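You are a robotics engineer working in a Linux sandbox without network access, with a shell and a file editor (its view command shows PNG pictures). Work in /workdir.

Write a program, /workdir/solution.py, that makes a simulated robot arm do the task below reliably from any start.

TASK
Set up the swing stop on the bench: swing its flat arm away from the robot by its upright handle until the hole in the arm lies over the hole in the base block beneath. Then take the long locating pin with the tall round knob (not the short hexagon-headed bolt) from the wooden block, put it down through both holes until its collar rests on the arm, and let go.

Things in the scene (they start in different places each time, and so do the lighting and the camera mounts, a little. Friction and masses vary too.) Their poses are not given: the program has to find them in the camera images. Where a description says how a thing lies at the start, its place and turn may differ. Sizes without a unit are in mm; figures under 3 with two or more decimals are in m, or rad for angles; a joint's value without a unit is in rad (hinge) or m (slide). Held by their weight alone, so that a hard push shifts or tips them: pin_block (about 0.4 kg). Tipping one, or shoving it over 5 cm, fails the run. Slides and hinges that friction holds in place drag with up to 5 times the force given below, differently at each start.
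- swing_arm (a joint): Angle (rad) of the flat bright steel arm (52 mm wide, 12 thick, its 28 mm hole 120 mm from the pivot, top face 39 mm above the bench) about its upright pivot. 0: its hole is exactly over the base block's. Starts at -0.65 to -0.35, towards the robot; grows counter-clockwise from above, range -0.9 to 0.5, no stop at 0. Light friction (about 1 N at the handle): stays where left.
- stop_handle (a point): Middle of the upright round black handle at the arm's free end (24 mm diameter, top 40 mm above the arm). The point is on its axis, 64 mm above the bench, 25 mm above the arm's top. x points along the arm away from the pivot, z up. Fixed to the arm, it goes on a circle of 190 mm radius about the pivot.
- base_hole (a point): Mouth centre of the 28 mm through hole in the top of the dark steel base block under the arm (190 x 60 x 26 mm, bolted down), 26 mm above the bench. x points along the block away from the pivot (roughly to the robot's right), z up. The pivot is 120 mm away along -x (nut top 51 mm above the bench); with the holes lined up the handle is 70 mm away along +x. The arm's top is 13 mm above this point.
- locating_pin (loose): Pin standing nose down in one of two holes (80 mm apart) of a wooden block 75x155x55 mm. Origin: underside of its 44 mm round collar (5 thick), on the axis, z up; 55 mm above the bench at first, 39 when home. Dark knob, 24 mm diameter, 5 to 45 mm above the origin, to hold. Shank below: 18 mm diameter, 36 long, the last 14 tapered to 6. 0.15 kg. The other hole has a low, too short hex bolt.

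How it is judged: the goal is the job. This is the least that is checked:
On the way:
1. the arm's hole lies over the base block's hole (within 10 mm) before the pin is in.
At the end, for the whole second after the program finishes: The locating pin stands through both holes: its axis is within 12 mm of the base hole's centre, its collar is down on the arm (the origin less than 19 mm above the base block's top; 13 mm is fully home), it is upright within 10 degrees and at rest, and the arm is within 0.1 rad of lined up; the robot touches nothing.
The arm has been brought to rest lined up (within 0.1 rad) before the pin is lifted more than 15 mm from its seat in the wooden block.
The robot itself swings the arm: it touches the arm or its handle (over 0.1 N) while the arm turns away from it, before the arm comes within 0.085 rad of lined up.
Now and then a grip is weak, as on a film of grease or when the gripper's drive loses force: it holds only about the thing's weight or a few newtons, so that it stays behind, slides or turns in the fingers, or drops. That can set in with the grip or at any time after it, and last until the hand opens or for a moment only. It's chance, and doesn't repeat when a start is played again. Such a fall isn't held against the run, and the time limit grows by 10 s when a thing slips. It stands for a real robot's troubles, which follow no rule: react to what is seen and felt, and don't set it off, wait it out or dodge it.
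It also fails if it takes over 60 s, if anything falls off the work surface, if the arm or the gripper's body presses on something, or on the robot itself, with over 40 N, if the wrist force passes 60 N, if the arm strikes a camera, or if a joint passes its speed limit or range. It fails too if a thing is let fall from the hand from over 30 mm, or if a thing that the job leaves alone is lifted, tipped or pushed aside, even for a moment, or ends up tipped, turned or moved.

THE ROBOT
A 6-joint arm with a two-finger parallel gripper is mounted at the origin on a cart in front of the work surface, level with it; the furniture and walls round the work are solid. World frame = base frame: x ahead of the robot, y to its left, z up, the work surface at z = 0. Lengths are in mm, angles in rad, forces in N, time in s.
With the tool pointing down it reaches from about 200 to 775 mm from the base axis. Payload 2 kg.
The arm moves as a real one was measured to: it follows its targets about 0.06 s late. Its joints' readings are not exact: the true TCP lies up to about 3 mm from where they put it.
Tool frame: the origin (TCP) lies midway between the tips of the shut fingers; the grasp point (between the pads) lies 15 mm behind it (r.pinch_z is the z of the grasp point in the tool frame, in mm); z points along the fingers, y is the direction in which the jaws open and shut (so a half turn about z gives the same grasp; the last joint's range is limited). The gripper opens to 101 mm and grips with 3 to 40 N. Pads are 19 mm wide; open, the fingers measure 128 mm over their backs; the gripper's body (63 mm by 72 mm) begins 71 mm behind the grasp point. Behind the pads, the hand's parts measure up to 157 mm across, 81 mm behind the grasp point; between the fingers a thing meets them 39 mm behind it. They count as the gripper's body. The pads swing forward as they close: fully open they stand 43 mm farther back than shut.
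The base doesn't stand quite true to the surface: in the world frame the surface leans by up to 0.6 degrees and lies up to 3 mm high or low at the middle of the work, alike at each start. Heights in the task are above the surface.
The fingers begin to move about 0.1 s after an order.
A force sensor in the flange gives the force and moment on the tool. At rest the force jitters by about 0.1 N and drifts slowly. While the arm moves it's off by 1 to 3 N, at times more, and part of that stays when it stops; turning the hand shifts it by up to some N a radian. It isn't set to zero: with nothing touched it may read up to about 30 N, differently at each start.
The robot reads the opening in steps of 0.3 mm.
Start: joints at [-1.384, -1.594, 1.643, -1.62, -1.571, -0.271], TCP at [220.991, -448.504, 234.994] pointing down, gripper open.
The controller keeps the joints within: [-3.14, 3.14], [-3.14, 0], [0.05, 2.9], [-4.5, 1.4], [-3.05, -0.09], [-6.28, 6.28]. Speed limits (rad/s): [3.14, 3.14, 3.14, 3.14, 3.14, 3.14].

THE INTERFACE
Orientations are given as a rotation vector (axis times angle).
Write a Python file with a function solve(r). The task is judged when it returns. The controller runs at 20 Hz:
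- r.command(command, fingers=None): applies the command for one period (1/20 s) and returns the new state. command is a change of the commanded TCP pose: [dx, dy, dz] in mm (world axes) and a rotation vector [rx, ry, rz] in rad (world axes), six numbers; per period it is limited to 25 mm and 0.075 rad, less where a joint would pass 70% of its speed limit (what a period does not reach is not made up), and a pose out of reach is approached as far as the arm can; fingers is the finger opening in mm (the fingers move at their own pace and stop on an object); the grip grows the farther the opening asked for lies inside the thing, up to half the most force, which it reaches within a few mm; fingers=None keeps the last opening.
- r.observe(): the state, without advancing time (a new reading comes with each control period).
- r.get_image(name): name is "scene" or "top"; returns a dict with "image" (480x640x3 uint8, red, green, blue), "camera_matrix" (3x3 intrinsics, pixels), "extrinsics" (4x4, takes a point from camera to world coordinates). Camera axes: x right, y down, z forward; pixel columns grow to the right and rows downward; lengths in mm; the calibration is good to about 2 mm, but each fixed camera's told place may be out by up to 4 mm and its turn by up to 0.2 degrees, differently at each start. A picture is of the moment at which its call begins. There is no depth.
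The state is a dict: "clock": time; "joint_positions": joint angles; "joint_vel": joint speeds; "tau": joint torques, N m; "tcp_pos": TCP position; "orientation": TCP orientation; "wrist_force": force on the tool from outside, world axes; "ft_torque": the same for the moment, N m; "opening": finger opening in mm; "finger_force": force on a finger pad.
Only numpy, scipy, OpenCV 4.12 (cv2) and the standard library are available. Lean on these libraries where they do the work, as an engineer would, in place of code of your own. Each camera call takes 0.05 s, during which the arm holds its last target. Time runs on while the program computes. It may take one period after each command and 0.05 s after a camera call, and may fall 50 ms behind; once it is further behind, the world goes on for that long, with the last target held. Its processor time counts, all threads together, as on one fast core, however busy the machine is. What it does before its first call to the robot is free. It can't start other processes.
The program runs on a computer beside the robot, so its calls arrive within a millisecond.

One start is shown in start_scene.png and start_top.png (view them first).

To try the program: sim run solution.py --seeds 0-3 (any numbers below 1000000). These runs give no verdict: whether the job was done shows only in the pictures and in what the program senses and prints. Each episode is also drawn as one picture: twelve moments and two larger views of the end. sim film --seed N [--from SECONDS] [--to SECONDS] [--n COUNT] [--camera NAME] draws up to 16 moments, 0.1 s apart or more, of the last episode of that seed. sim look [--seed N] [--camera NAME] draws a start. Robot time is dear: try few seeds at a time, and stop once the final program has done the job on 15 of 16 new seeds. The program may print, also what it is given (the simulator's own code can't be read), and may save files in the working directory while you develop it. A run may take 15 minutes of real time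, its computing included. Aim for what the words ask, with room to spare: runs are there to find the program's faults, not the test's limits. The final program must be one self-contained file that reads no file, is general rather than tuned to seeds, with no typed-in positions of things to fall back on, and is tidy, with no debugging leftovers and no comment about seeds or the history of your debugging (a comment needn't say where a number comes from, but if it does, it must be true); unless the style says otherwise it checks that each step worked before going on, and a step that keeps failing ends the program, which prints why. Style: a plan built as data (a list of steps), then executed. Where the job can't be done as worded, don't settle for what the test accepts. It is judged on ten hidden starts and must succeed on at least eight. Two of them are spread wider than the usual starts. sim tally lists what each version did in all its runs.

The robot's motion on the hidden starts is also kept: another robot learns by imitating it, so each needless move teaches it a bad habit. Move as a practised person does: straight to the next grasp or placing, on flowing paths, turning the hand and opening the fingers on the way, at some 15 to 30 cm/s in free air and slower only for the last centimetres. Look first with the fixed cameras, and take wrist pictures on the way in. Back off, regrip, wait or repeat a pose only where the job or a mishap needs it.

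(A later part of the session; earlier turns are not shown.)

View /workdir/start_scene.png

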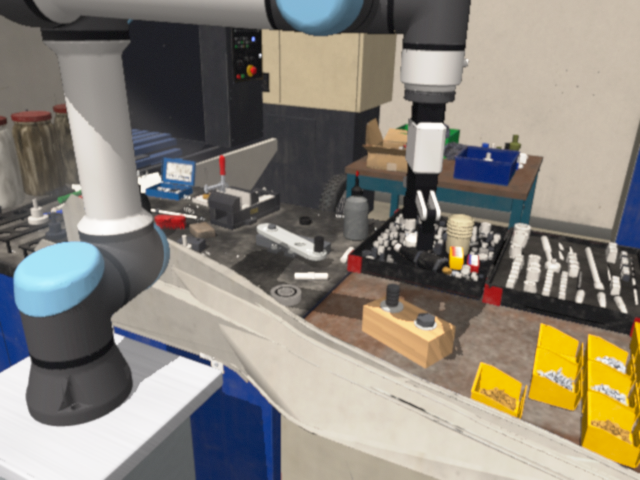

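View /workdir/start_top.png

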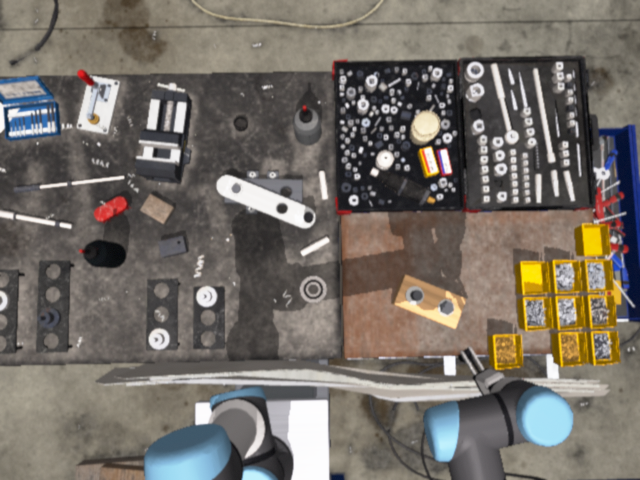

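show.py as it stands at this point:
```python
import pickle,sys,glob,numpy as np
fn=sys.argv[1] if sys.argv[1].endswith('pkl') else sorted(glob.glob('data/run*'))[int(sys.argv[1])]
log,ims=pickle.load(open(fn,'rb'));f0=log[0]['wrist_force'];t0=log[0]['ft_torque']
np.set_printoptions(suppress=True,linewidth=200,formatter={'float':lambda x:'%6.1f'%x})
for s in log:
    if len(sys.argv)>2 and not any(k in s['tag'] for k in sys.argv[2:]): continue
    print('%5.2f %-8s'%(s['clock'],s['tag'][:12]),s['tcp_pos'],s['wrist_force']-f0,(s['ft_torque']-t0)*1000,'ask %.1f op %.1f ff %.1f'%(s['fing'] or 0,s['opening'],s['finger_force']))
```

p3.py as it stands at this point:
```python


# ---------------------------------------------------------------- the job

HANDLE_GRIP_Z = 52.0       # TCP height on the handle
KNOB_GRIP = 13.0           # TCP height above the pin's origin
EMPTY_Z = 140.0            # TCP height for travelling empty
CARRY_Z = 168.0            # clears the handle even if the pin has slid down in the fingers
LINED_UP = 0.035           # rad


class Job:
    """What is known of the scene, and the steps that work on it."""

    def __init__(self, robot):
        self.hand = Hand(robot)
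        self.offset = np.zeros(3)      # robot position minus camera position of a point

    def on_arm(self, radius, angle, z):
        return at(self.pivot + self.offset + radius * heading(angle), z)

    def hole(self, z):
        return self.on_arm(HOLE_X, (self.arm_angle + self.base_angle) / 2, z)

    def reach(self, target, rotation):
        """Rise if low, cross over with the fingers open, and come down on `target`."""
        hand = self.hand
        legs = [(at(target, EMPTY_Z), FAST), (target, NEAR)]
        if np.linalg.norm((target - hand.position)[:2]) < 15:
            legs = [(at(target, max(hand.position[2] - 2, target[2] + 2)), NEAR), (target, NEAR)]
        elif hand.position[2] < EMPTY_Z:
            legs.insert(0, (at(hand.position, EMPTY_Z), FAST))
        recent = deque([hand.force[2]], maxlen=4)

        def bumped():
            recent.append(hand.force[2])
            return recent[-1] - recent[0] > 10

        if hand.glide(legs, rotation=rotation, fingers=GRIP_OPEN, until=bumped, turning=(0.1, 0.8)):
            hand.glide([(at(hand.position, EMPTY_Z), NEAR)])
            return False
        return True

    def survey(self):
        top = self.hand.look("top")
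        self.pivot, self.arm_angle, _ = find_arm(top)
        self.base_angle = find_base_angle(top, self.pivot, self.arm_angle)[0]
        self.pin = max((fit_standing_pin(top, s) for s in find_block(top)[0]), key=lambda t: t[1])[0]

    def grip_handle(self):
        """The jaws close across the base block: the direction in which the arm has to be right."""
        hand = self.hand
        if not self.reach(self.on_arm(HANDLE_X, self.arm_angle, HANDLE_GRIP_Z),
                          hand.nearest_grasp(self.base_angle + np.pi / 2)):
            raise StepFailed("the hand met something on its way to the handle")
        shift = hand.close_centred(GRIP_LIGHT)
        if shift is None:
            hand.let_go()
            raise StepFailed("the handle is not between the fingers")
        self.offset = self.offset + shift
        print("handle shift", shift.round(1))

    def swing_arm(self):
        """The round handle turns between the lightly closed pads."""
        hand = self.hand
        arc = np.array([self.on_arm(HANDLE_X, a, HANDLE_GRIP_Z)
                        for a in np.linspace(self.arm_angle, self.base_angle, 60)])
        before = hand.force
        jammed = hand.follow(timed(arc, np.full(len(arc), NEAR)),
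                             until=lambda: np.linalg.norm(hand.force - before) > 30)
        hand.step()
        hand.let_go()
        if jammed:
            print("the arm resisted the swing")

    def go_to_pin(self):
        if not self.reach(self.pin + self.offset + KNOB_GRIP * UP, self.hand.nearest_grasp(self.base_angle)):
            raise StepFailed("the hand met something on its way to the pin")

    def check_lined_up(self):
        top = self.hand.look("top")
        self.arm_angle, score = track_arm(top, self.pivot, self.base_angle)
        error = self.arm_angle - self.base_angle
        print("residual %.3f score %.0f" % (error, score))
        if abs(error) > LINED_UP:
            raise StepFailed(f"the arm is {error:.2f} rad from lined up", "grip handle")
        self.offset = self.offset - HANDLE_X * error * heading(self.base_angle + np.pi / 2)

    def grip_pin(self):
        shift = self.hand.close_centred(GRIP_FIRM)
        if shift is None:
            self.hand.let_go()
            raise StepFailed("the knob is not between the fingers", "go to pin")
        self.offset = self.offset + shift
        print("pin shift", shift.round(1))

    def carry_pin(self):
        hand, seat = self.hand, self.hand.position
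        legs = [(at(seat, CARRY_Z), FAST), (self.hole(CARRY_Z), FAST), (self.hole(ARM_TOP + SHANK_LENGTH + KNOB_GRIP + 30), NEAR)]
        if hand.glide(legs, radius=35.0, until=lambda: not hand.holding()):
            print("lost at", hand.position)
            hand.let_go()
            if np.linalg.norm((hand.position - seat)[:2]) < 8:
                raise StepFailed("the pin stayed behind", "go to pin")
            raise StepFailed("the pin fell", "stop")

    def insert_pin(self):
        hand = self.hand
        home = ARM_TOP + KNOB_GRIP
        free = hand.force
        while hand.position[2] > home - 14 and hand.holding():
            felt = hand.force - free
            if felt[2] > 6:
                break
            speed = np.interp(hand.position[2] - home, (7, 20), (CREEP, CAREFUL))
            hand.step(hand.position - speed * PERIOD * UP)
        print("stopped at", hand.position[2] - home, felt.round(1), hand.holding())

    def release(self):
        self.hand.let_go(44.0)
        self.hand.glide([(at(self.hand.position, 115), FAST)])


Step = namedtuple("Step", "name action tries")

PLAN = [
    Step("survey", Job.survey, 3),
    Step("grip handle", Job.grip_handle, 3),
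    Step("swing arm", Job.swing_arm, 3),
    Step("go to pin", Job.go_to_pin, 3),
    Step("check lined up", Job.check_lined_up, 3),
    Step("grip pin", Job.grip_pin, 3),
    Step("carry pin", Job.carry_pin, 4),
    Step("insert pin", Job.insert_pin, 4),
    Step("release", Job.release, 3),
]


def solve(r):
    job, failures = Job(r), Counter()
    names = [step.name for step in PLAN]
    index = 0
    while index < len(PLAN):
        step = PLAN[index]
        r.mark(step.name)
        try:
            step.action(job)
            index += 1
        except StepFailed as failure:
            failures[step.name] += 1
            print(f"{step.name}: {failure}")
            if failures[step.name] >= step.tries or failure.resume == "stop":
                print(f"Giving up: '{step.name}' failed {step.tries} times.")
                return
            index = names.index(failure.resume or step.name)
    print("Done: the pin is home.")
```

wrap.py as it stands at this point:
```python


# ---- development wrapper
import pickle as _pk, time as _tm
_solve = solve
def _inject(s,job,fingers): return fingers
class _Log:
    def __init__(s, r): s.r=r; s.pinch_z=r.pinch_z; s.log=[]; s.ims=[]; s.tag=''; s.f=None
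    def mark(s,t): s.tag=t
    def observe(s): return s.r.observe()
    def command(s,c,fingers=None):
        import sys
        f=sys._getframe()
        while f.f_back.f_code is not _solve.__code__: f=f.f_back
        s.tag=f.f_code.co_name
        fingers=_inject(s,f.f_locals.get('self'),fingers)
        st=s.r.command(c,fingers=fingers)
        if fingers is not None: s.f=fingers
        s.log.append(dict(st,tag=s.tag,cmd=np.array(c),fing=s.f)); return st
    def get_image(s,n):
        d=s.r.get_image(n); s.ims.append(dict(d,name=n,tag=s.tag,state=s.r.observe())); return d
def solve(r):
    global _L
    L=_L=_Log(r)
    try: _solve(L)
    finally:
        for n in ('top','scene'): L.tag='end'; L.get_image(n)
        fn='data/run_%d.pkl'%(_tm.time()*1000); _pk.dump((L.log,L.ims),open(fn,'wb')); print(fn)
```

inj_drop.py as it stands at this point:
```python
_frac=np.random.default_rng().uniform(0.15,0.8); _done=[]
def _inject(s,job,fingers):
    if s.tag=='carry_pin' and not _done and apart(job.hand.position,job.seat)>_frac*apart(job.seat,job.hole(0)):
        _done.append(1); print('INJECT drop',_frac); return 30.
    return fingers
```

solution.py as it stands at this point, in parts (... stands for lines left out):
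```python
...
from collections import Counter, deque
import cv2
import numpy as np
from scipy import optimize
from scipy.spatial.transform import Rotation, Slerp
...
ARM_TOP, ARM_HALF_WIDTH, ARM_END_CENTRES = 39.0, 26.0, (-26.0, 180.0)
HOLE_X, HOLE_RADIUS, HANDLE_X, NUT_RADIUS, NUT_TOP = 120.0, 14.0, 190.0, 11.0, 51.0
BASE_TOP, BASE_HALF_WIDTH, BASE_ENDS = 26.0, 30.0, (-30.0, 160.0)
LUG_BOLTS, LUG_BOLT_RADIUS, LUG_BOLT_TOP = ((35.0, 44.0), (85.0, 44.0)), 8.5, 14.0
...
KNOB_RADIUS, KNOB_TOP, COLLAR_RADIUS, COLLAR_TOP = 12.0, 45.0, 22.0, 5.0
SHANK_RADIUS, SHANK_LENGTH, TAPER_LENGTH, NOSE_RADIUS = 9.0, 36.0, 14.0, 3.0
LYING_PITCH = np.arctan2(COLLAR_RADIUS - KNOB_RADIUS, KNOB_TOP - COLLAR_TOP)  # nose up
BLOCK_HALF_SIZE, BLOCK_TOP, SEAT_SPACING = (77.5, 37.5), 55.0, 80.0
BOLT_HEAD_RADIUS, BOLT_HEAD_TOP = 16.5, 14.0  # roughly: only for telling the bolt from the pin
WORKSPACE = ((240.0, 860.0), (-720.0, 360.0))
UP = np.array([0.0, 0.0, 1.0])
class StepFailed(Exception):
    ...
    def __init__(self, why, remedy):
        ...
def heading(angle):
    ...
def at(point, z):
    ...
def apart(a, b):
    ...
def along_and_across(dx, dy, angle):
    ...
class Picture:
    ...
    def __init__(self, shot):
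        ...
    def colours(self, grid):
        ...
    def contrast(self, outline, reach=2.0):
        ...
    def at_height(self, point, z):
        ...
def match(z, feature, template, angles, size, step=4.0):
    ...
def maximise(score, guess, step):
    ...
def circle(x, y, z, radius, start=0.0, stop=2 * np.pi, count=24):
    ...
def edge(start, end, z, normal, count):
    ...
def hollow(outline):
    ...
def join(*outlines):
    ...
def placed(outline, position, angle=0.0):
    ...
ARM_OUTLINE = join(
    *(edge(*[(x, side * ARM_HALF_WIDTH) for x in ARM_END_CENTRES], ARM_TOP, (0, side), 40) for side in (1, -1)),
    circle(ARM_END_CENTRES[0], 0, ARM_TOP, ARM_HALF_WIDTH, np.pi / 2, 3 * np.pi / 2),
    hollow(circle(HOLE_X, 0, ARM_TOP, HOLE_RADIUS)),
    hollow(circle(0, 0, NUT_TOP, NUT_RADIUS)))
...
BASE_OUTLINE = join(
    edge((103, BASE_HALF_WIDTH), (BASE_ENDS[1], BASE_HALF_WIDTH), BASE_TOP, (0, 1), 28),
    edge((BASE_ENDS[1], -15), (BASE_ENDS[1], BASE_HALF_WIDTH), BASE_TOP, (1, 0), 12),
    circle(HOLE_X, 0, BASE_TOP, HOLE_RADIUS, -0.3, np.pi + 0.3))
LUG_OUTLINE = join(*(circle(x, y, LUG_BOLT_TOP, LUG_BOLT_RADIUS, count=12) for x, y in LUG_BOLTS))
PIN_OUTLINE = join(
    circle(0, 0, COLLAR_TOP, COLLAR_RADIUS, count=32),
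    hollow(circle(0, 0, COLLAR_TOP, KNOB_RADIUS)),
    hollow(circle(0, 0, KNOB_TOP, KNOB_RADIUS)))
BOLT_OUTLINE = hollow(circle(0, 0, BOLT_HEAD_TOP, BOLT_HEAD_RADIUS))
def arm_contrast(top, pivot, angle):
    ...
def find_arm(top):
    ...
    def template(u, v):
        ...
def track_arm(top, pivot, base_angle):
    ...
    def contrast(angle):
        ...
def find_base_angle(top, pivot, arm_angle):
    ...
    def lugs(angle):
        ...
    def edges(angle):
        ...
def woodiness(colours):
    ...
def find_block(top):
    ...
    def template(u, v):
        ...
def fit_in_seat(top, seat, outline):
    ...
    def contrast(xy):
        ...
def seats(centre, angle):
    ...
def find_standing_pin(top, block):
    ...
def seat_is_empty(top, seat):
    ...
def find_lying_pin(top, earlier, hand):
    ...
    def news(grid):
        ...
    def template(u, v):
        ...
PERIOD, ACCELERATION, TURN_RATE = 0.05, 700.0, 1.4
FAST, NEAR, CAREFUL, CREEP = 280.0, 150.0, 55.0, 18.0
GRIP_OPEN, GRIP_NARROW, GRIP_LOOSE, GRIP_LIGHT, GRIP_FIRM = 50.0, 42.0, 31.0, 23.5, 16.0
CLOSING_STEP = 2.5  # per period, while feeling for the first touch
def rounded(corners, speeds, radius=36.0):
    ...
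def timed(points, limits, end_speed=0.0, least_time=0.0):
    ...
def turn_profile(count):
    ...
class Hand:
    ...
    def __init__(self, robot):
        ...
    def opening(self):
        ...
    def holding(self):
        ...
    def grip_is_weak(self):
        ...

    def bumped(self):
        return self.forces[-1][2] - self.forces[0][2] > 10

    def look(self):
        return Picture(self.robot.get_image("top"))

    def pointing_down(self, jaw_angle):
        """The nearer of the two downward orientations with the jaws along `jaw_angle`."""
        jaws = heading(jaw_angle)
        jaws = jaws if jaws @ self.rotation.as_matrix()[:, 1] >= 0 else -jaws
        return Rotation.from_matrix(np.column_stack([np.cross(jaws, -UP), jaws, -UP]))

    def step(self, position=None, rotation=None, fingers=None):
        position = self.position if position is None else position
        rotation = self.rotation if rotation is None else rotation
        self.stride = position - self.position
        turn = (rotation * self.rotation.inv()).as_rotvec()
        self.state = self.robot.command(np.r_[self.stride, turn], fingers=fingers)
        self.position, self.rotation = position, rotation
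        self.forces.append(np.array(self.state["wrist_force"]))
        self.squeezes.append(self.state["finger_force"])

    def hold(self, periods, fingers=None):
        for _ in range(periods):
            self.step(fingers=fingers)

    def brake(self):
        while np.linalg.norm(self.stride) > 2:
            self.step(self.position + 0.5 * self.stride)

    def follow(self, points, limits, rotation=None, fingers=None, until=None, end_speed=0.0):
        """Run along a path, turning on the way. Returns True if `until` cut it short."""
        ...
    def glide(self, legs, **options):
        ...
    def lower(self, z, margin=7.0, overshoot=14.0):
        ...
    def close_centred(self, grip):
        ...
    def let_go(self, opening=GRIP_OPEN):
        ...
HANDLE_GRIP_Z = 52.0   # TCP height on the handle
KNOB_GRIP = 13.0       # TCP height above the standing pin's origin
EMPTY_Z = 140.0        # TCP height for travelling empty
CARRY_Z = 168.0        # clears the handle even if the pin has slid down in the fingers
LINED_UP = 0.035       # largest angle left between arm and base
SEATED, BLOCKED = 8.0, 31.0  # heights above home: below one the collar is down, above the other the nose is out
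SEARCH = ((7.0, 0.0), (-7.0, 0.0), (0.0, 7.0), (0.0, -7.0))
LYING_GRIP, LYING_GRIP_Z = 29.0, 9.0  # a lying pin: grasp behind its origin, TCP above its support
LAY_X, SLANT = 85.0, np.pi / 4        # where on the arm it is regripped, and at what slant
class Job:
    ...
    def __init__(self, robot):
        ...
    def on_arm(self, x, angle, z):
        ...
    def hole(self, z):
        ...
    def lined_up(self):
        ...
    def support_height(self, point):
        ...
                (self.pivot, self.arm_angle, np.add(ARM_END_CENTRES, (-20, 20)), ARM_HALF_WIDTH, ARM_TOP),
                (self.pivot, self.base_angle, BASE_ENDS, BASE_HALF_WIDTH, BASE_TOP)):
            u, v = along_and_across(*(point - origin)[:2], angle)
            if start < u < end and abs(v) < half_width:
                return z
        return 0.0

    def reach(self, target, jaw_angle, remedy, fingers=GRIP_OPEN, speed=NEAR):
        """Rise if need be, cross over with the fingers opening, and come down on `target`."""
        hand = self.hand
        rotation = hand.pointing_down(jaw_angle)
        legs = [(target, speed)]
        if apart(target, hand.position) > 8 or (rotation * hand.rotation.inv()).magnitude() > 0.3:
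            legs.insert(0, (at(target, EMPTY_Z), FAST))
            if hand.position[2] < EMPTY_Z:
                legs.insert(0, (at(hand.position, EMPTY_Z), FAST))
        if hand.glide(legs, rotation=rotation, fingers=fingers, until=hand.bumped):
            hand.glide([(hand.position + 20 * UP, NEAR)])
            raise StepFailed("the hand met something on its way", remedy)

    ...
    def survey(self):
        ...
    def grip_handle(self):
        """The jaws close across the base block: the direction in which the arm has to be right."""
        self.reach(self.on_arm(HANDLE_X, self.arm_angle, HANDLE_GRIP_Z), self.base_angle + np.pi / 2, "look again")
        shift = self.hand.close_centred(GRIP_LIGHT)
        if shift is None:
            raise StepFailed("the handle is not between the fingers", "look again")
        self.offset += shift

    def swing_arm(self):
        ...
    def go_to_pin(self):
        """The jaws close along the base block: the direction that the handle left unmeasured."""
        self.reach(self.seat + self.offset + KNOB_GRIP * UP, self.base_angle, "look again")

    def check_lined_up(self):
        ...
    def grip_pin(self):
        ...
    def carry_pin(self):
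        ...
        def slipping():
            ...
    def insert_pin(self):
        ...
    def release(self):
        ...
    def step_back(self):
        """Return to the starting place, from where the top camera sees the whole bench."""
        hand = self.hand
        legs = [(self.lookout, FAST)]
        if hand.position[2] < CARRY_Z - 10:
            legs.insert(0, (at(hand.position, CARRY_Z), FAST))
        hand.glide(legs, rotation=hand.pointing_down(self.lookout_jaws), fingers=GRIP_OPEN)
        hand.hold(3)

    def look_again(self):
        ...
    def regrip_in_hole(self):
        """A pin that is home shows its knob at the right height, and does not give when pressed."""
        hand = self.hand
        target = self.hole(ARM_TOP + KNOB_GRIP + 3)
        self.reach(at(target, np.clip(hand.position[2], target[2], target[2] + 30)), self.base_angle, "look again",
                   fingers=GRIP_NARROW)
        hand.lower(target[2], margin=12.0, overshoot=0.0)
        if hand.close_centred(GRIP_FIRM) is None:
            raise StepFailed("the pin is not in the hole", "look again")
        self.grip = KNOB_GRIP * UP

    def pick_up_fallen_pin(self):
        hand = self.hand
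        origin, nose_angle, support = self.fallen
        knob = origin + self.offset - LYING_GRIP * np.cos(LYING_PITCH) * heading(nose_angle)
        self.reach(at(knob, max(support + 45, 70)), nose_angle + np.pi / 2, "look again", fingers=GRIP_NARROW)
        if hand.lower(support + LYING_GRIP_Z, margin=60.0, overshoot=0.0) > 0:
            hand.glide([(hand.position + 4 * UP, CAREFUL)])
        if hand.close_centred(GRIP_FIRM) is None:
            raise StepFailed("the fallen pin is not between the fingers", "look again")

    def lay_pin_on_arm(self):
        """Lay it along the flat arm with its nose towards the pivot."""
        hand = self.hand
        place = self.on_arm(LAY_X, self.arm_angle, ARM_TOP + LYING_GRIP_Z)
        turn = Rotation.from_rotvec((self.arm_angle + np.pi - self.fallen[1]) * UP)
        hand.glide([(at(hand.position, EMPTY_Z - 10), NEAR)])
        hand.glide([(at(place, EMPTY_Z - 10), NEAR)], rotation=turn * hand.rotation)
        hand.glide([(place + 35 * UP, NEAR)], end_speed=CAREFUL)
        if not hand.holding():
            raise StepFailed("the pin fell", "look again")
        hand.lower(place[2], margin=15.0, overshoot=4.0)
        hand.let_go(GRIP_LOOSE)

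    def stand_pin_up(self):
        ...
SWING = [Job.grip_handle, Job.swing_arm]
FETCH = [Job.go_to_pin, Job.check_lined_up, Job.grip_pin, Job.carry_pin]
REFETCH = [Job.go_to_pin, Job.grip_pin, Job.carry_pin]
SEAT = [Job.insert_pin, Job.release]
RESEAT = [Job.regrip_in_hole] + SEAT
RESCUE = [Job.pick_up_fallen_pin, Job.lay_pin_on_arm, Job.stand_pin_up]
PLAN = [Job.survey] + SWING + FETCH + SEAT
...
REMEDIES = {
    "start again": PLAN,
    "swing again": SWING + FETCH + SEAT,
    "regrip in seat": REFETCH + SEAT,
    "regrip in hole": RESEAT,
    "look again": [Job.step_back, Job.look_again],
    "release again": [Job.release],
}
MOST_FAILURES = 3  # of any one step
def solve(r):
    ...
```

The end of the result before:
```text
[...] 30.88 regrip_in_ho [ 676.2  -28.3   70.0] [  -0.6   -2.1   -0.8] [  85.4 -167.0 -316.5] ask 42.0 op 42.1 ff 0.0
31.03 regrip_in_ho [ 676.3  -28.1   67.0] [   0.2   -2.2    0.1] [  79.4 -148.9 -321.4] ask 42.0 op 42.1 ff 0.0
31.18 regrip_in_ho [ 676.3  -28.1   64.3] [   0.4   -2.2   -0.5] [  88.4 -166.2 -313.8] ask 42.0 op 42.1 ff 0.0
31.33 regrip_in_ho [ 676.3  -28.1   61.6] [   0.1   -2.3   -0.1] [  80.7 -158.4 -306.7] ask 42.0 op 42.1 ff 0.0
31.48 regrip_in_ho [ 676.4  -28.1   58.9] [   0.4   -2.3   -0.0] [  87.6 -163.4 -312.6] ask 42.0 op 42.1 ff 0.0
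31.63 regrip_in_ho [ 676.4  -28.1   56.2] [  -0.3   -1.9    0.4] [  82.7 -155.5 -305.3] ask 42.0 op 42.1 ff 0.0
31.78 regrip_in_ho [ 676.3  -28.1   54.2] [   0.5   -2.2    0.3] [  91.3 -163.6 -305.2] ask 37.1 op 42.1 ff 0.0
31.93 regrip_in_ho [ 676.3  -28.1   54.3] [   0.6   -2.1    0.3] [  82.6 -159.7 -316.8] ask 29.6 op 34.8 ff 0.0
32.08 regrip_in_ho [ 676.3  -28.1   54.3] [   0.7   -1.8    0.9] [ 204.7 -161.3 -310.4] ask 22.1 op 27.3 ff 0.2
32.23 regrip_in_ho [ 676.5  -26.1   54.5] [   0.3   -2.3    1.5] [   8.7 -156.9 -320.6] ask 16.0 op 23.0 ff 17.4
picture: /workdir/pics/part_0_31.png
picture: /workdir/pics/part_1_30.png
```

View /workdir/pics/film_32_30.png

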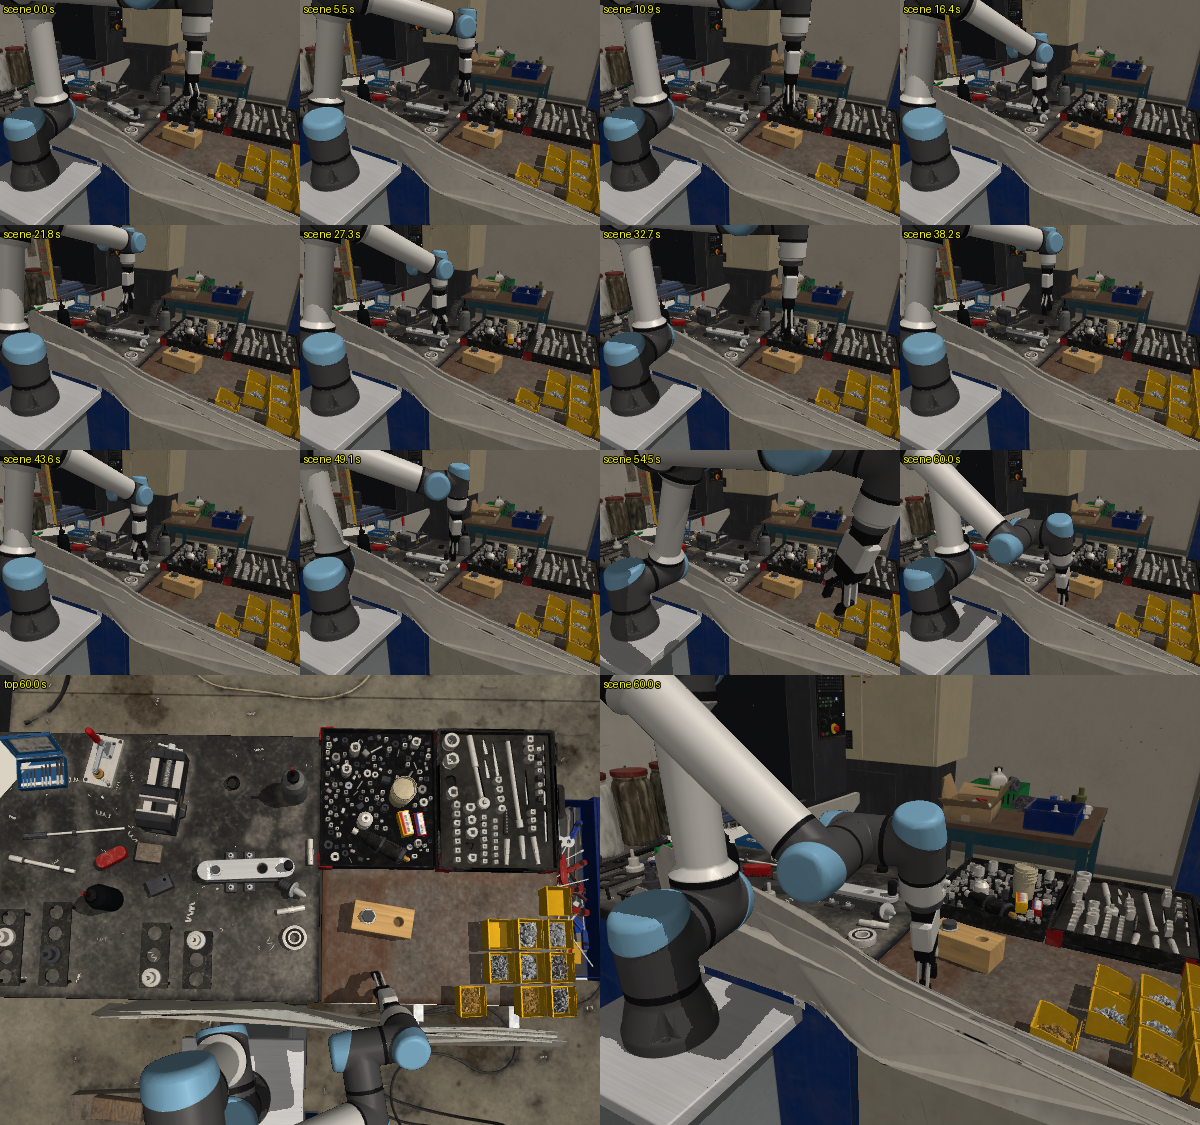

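```bash
cd /workdir; sim film --seed 30 --from 10.9 --to 58 --n 16 --camera top; sim film --seed 30 --from 16 --to 20 --n 4;  ls pics
```

View /workdir/pics/part_2_30.png

View /workdir/pics/part_0_31.png

```text
picture: /workdir/pics/part_2_30.png
picture: /workdir/pics/part_3_30.png
film_13_0.png
film_21_1.png
film_21_2.png
film_21_3.png
film_21_4.png
film_21_5.png
film_21_6.png
film_21_7.png
film_21_8.png
film_29_20.png
film_29_21.png
film_29_22.png
film_29_23.png
film_29_24.png
film_29_25.png
film_29_26.png
film_29_27.png
film_32_30.png
film_32_31.png
film_32_32.png
part_0_31.png
part_1_30.png
part_2_30.png
part_3_30.png
```

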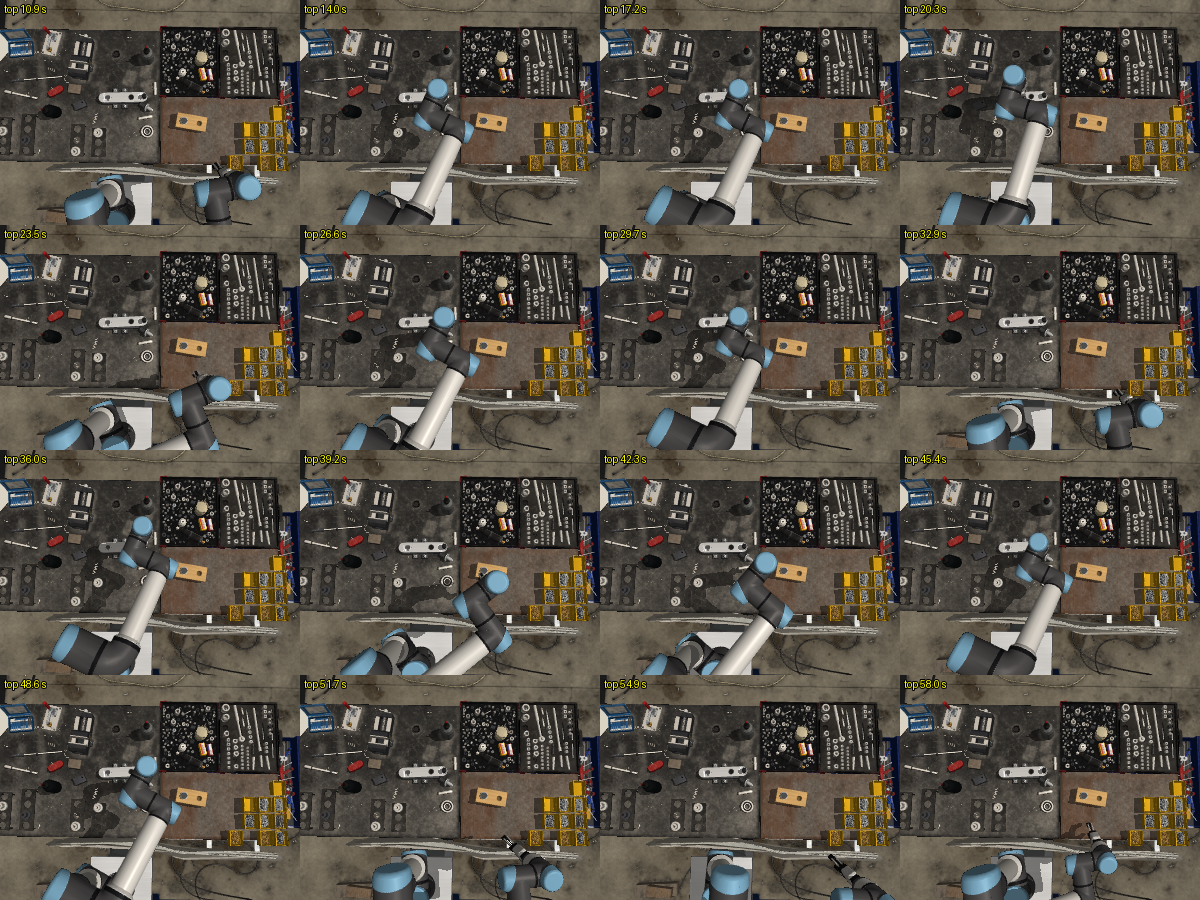

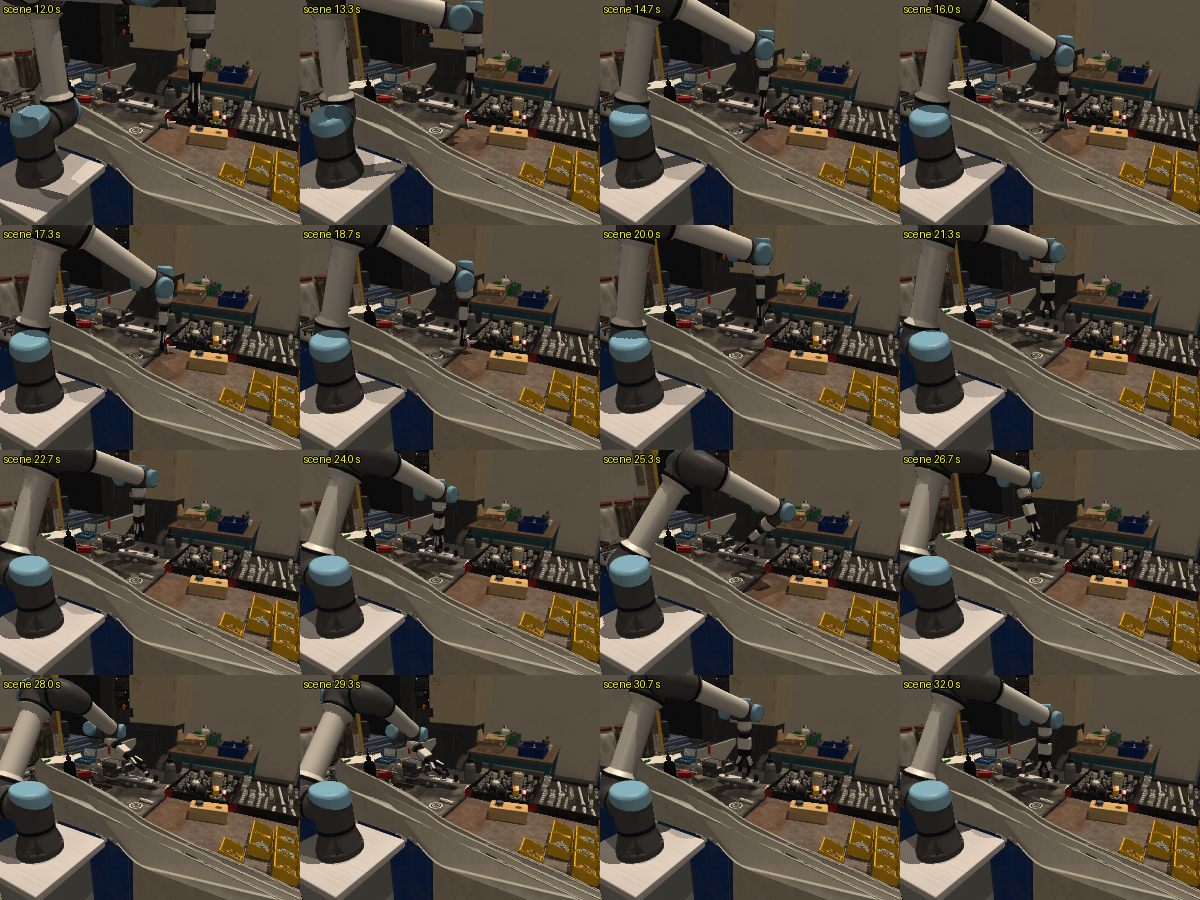

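```bash
cd /workdir; python3 - <<'E'
s=open('solution.py').read()
def rep(a,b):
    global s
    assert s.count(a)==1,a
    s=s.replace(a,b)
a=s.index('    def pointing_down');b=s.index('    def step(self')
s=s[:a]+'''    def pointing_down(self, jaw_angle, target, unwind=False):
        """Downward orientation at `target` with the jaws along `jaw_angle`.

        Of the two, the one that moves the last joint least, or leaves it nearest mid-range.
        """
        pan = np.arctan2(target[1], target[0]) - np.arctan2(self.position[1], self.position[0])
        wound = self.state["joint_positions"][5] if unwind else 0.0
        options = [Rotation.from_matrix(np.column_stack([np.cross(jaws, -UP), jaws, -UP]))
                   for jaws in (heading(jaw_angle), -heading(jaw_angle))]
        return min(options, key=lambda option: abs(wound + pan - (option * self.rotation.inv()).as_rotvec()[2]))

'''+s[b:]
rep('''    def reach(self, target, jaw_angle, remedy, fingers=GRIP_OPEN, speed=NEAR):''','''    def reach(self, target, jaw_angle, fingers=GRIP_OPEN, unwind=False):''')
rep("hand.pointing_down(jaw_angle)\n        legs = [(target, speed)]","hand.pointing_down(jaw_angle, target, unwind)\n        legs = [(target, NEAR)]")
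rep('on its way", remedy)','on its way", "look again")')
rep('self.base_angle + np.pi / 2, "look again")','self.base_angle + np.pi / 2)')
rep('KNOB_GRIP * UP, self.base_angle, "look again")','KNOB_GRIP * UP, self.base_angle)')
rep('''        self.reach(at(target, np.clip(hand.position[2], target[2], target[2] + 30)), self.base_angle, "look again",
                   fingers=GRIP_NARROW)
''','''        self.reach(at(target, np.clip(hand.position[2], target[2], target[2] + 30)), self.base_angle, GRIP_NARROW)
''')
rep('''nose_angle + np.pi / 2, "look again", fingers=GRIP_NARROW)''','''nose_angle + np.pi / 2, GRIP_NARROW, unwind=True)''')
rep('''        hand.glide(legs, rotation=hand.pointing_down(self.lookout_jaws), fingers=GRIP_OPEN)
        hand.hold(3)
''','''        hand.glide(legs, rotation=hand.pointing_down(self.lookout_jaws, self.lookout, unwind=True), fingers=GRIP_OPEN)
        hand.settle()
''')
rep('''    def brake(self):''','''    def settle(self):
        """Come to rest and take up the pose that the robot has really reached."""
        self.hold(3)
        self.position = np.array(self.state["tcp_pos"])
        self.rotation = Rotation.from_rotvec(self.state["orientation"])

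    def brake(self):''')
rep('''        if hand.close_centred(GRIP_FIRM) is None:
            raise StepFailed("the fallen pin is not between the fingers", "look again")
''','''        if hand.close_centred(GRIP_FIRM) is not None:
            hand.glide([(at(hand.position, max(support + 45, 70)), NEAR)], until=lambda: not hand.holding())
        if not hand.holding():
            hand.let_go(GRIP_NARROW)
            raise StepFailed("the fallen pin did not come up", "look again")
''')
rep('''        hand.glide([(at(hand.position, EMPTY_Z - 10), NEAR)])
        hand.glide([(at(place, EMPTY_Z - 10), NEAR)], rotation=turn * hand.rotation)
        hand.glide([(place + 35 * UP, NEAR)], end_speed=CAREFUL)
''','''        hand.glide([(at(hand.position, EMPTY_Z), FAST), (at(place, EMPTY_Z), FAST), (place + 35 * UP, NEAR)],
                   rotation=turn * hand.rotation, end_speed=CAREFUL)
''')
open('solution.py','w').write(s)
w=open('wrap.py').read()
w=w.replace("        fingers=_inject","        if s.log and s.log[-1]['clock']>_LIMIT: raise RuntimeError('dev limit')\n        fingers=_inject").replace("def _inject","_LIMIT=57\ndef _inject")
open('wrap.py','w').write(w)
E
python3 - <<'E'
import pickle,numpy as np
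log,_=pickle.load(open('/workdir/data/run_1799224094445.pkl','rb'))
from scipy.spatial.transform import Rotation as R
for s in log[::45]:
    j=R.from_rotvec(s['orientation']).as_matrix()[:,1];y=np.arctan2(j[1],j[0]);q=s['joint_positions'];print(s['tag'],q[5].round(2),((q[5]-q[0]+y)%6.283).round(2))
E
(cat solution.py wrap.py inj_drop.py; echo "_frac=0.3214227724039007; _LIMIT=24") > dev.py; sim run dev.py --seeds 30 | tail -8; python3 show.py -1 pick lay | awk '$1>13.6 && NR%2==0'; python3 - <<'E'
from solution import *
import pickle,glob
log,ims=pickle.load(open(sorted(glob.glob('data/run*'))[-1],'rb'))
o=[]
for d in ims:
    if d['name']=='top' and d['state']['clock']>9:
        top=Picture(d);org,ang,sc=find_lying_pin(top,[Picture(ims[0]),Picture(ims[1])],np.array([200,-500,22.]));print(org,ang,sc)
        U,V=np.meshgrid(np.arange(-100,100,.4),np.arange(-100,100,.4));im=top.colours(org+U[...,None]*heading(ang)-V[...,None]*heading(ang+np.pi/2)).astype(np.uint8)[:,:,::-1].copy()
        cv2.rectangle(im,(138,220),(238,280),(0,0,255));o.append(im)
cv2.imwrite('z1.png',np.hstack(o))
E
```

View /workdir/z1.png

```text
grip_handle -0.27 4.71
grip_handle 1.18 4.71
go_to_pin 1.23 4.71
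go_to_pin 2.14 4.71
carry_pin 2.3 4.71
step_back 2.87 4.71
pick_up_fallen_pin 3.83 4.71
pick_up_fallen_pin 3.83 4.71
lay_pin_on_arm 3.83 4.71
lay_pin_on_arm 2.58 4.71
lay_pin_on_arm 1.39 4.71
stand_pin_up 0.92 4.55
stand_pin_up 1.91 4.87
regrip_in_hole 2.46 4.84
regrip_in_hole 2.91 4.71
                                                ^^^^^^^^^^^^^^^^^^^^^^^^^^^^^^^
    RuntimeError: dev limit
    INJECT drop 0.3214227724039007
    carry_pin: the pin fell
    lay_pin_on_arm: the pin fell
    data/run_1799224282865.pkl
seed 30 drawn, picture: /workdir/pics/film_33_30.png
1 run
13.62 pick_up_fall [ 471.6 -181.7  162.6] [   1.4    0.4   -1.3] [ -43.1 -132.5   31.9] ask 42.0 op 42.1 ff 0.0
13.72 pick_up_fall [ 490.3 -161.9  157.2] [   1.3    1.7   -0.7] [ -49.4 -129.8   13.5] ask 42.0 op 42.1 ff 0.0
13.82 pick_up_fall [ 508.8 -142.1  151.8] [   3.0    2.4   -0.5] [ -35.5 -147.6   36.2] ask 42.0 op 42.1 ff 0.0
13.93 pick_up_fall [ 525.6 -124.2  146.8] [   1.6    2.7   -0.9] [  10.3 -224.5   30.2] ask 42.0 op 42.1 ff 0.0
14.03 pick_up_fall [ 537.8 -111.3  140.2] [   2.6    2.2    0.1] [  -4.2 -210.5   41.9] ask 42.0 op 42.1 ff 0.0
14.12 pick_up_fall [ 545.3 -103.3  129.5] [   2.6    1.6    0.5] [ -43.1 -210.6   57.9] ask 42.0 op 42.1 ff 0.0
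14.22 pick_up_fall [ 549.0  -99.3  114.5] [   2.6    2.0    0.2] [ -38.2 -197.4   53.1] ask 42.0 op 42.1 ff 0.0
14.32 pick_up_fall [ 549.5  -98.6   98.9] [   1.5    2.6   -0.4] [-119.6 -128.5   57.8] ask 42.0 op 42.1 ff 0.0
14.43 pick_up_fall [ 549.4  -98.7   84.3] [   2.3    2.1   -0.3] [-128.3 -130.7   64.1] ask 42.0 op 42.1 ff 0.0
14.53 pick_up_fall [ 549.3  -98.6   73.8] [   1.9    1.6   -0.8] [-124.4 -112.5   64.8] ask 42.0 op 42.1 ff 0.0
14.62 pick_up_fall [ 549.3  -98.7   69.8] [   2.0    1.8    0.1] [-131.6 -132.2   82.0] ask 42.0 op 42.1 ff 0.0
14.72 pick_up_fall [ 549.5  -98.7   68.0] [   1.7    2.2   -0.1] [-131.4 -136.9   82.5] ask 42.0 op 42.1 ff 0.0
14.82 pick_up_fall [ 549.5  -98.7   66.2] [   1.7    2.3   -0.1] [-121.5  -96.9   69.4] ask 42.0 op 42.1 ff 0.1
14.93 pick_up_fall [ 549.5  -98.7   64.4] [   1.8    1.5    0.2] [-101.6  -77.9   64.8] ask 42.0 op 42.1 ff 0.1
15.03 pick_up_fall [ 549.5  -98.7   62.6] [   1.8    1.8    0.1] [-103.1  -69.2   63.8] ask 42.0 op 42.1 ff 0.1
15.12 pick_up_fall [ 549.5  -98.7   60.8] [   1.5    2.1    0.4] [-101.5  -53.7   68.5] ask 42.0 op 42.1 ff 0.1
15.22 pick_up_fall [ 549.5  -98.7   59.0] [   1.5    1.8   -0.0] [ -89.5  -24.3   60.0] ask 42.0 op 42.1 ff 0.1
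15.32 pick_up_fall [ 549.5  -98.7   57.2] [   1.1    1.8   -0.0] [ -86.8  -29.0   59.1] ask 42.0 op 42.1 ff 0.2
15.43 pick_up_fall [ 549.5  -98.7   55.4] [   1.0    1.5   -0.0] [ -81.5  -27.0   55.8] ask 42.0 op 42.1 ff 0.2
15.53 pick_up_fall [ 549.5  -98.7   53.6] [   1.1    1.6    0.2] [ -80.8  -11.0   58.4] ask 42.0 op 42.1 ff 0.2
15.62 pick_up_fall [ 549.5  -98.7   51.9] [   1.0    1.8    0.3] [ -81.0  -13.9   54.6] ask 42.0 op 42.1 ff 0.2
15.72 pick_up_fall [ 549.5  -98.7   50.2] [   0.3    2.9    3.2] [  44.0  153.7   82.2] ask 42.0 op 42.1 ff 1.3
15.82 pick_up_fall [ 549.6  -98.8   48.4] [   0.1    2.6    3.0] [  49.4  162.9   83.8] ask 42.0 op 42.1 ff 1.2
15.93 pick_up_fall [ 549.6  -98.7   46.6] [   0.4    2.3    3.0] [  52.3  166.7   94.9] ask 42.0 op 42.1 ff 1.3
16.02 pick_up_fall [ 549.6  -98.7   44.9] [   0.3    2.5    2.9] [  78.9  150.9   97.8] ask 42.0 op 42.1 ff 1.3
16.12 pick_up_fall [ 549.6  -98.7   43.1] [  -0.0    2.5    3.3] [  75.1  142.5   76.5] ask 42.0 op 42.1 ff 1.4
16.23 pick_up_fall [ 549.7  -98.7   41.3] [   0.7    2.3    4.3] [  90.5  117.9   82.9] ask 42.0 op 42.1 ff 1.6
16.32 pick_up_fall [ 549.7  -98.8   39.5] [   0.1    2.7    3.9] [  98.8  108.4   93.8] ask 42.0 op 42.1 ff 1.6
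16.43 pick_up_fall [ 549.6  -98.7   37.9] [   0.1    2.7    3.4] [  37.3  113.0   98.2] ask 42.0 op 42.1 ff 1.5
16.52 pick_up_fall [ 549.4  -98.7   39.2] [   1.5    1.8   -0.5] [-126.4 -109.0   73.9] ask 42.0 op 42.1 ff 0.0
16.62 pick_up_fall [ 549.6  -98.8   41.3] [   1.7    1.6   -0.5] [-115.4 -108.2   71.7] ask 39.6 op 42.1 ff 0.0
16.73 pick_up_fall [ 549.5  -98.8   41.4] [   1.8    1.7   -1.0] [-114.8 -102.3   66.7] ask 34.6 op 39.7 ff 0.0
16.82 pick_up_fall [ 549.5  -98.7   41.4] [   1.8    1.6   -0.9] [-121.8 -103.0   64.4] ask 29.6 op 34.8 ff 0.0
16.93 pick_up_fall [ 549.5  -98.7   41.4] [   1.5    1.8   -0.9] [-123.1 -104.4   76.7] ask 24.6 op 29.7 ff 0.0
17.02 pick_up_fall [ 549.5  -98.7   41.4] [   1.6    1.4   -0.8] [-126.6 -108.1   68.1] ask 19.6 op 24.8 ff 0.0
17.12 pick_up_fall [ 549.5  -98.7   41.4] [   1.6    1.7   -0.5] [-117.1 -113.2   73.9] ask 16.0 op 19.7 ff 0.0
17.23 pick_up_fall [ 549.5  -98.7   41.4] [   1.6    1.8   -0.7] [-122.0 -112.3   69.4] ask 16.0 op 16.1 ff 0.0
17.32 pick_up_fall [ 549.5  -98.7   41.4] [   1.5    1.9   -0.3] [-119.8 -109.7   68.8] ask 16.0 op 16.1 ff 0.0
17.43 pick_up_fall [ 549.5  -98.7   41.4] [   1.6    1.8   -0.5] [-115.0 -112.3   71.3] ask 50.0 op 16.1 ff 0.0
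17.52 pick_up_fall [ 549.5  -98.7   41.4] [   1.5    1.8   -0.4] [-121.3 -105.4   58.3] ask 50.0 op 27.3 ff 0.0
17.62 lay_pin_on_a [ 549.4  -98.7   41.9] [   1.6    1.8   -0.7] [-112.8 -105.4   60.3] ask 50.0 op 40.0 ff 0.0
17.73 lay_pin_on_a [ 549.3  -98.7   43.3] [   1.4    1.8   -0.4] [ -48.8   22.7   87.1] ask 50.0 op 49.7 ff 0.2
17.82 lay_pin_on_a [ 549.4  -98.7   46.7] [   1.9    1.8   -1.3] [-117.6  -82.6   75.2] ask 50.0 op 50.0 ff 0.0
17.93 lay_pin_on_a [ 549.4  -98.7   51.9] [   1.8    2.3   -0.5] [-138.3  -91.1   72.9] ask 50.0 op 50.0 ff 0.0
18.02 lay_pin_on_a [ 549.4  -98.7   58.8] [   1.8    1.5   -0.7] [-157.6  -84.0  101.9] ask 50.0 op 50.0 ff 0.0
18.12 lay_pin_on_a [ 549.4  -98.7   67.4] [   2.4    1.9   -1.4] [-177.2  -53.1  128.1] ask 50.0 op 50.0 ff 0.0
18.23 lay_pin_on_a [ 549.4  -98.7   77.8] [   2.8    0.7   -0.9] [-198.6  -25.8  146.9] ask 50.0 op 50.0 ff 0.0
18.32 lay_pin_on_a [ 549.5  -98.7   89.9] [   2.5    0.9   -1.6] [-234.7  -12.3  183.4] ask 50.0 op 50.0 ff 0.0
18.43 lay_pin_on_a [ 549.6  -98.7  101.9] [   2.6    1.5   -0.4] [-264.6   18.7  224.2] ask 50.0 op 50.0 ff 0.0
18.52 lay_pin_on_a [ 549.8  -98.3  112.1] [   2.7   -0.1    0.0] [-294.0   88.2  262.8] ask 50.0 op 50.0 ff 0.0
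18.62 lay_pin_on_a [ 550.6  -96.5  120.4] [   4.0    0.2   -0.2] [-308.8  112.3  308.8] ask 50.0 op 50.0 ff 0.0
18.73 lay_pin_on_a [ 551.9  -93.6  126.9] [   2.7    1.3   -0.1] [-325.4  159.1  338.6] ask 50.0 op 50.0 ff 0.0
18.82 lay_pin_on_a [ 553.8  -89.7  132.0] [   2.5   -0.7   -1.5] [-326.6  204.2  391.4] ask 50.0 op 50.0 ff 0.0
18.93 lay_pin_on_a [ 556.1  -84.5  135.8] [   3.2   -1.1   -0.7] [-333.0  244.9  424.2] ask 50.0 op 50.0 ff 0.0
19.02 lay_pin_on_a [ 559.2  -78.0  138.5] [   3.1   -0.2   -2.3] [-321.7  291.8  467.1] ask 50.0 op 50.0 ff 0.0
19.12 lay_pin_on_a [ 563.0  -69.8  139.9] [   2.9   -0.9   -2.0] [-318.5  335.0  495.5] ask 50.0 op 50.0 ff 0.0
19.23 lay_pin_on_a [ 567.6  -59.9  140.1] [   2.5   -0.1   -1.5] [-305.4  364.8  521.0] ask 50.0 op 50.0 ff 0.0
19.32 lay_pin_on_a [ 572.6  -48.8  140.0] [   3.7   -0.2   -1.2] [-214.0  387.3  571.5] ask 50.0 op 50.0 ff 0.0
19.43 lay_pin_on_a [ 577.3  -38.7  140.1] [   2.6   -0.6   -0.5] [-179.8  410.0  573.0] ask 50.0 op 50.0 ff 0.0
19.52 lay_pin_on_a [ 581.3  -30.3  139.7] [   2.7   -1.3    0.1] [-140.1  435.2  598.4] ask 50.0 op 50.0 ff 0.0
19.62 lay_pin_on_a [ 584.4  -23.6  138.0] [   3.1   -0.3   -0.5] [-114.2  463.8  609.8] ask 50.0 op 50.0 ff 0.0
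19.73 lay_pin_on_a [ 586.7  -18.4  135.0] [   2.4   -0.9   -0.8] [ -85.6  491.3  621.9] ask 50.0 op 50.0 ff 0.0
19.82 lay_pin_on_a [ 588.5  -14.6  130.9] [   2.6   -2.1   -0.6] [ -45.0  515.2  620.6] ask 50.0 op 50.0 ff 0.0
19.93 lay_pin_on_a [ 589.8  -11.8  125.3] [   2.1   -1.4    0.6] [  -5.9  514.9  610.4] ask 50.0 op 50.0 ff 0.0
20.02 lay_pin_on_a [ 590.6  -10.1  118.3] [   1.5   -2.0    0.8] [  22.0  524.7  601.1] ask 50.0 op 50.0 ff 0.0
20.12 lay_pin_on_a [ 590.8   -9.6  110.5] [   1.0   -0.9    0.2] [  28.6  518.9  595.0] ask 50.0 op 50.0 ff 0.0
20.23 lay_pin_on_a [ 590.8   -9.7  103.0] [   1.3   -1.0    0.4] [  30.4  538.0  602.0] ask 50.0 op 50.0 ff 0.0
20.32 lay_pin_on_a [ 590.8   -9.7   95.6] [   1.7   -1.5    0.1] [  30.8  519.6  581.8] ask 50.0 op 50.0 ff 0.0
20.43 lay_pin_on_a [ 590.7   -9.7   89.3] [   2.2   -1.7   -0.8] [  38.6  527.4  596.9] ask 50.0 op 50.0 ff 0.0
20.52 lay_pin_on_a [ 590.7   -9.7   84.7] [   2.0   -1.1   -0.1] [  29.8  532.0  596.9] ask 50.0 op 50.0 ff 0.0
[ 537. -126.   22.] 4.4 0.64454305
[ 537. -126.   22.] 4.4 0.6293797
[ 537. -126.   22.] 4.4 0.62980694
```

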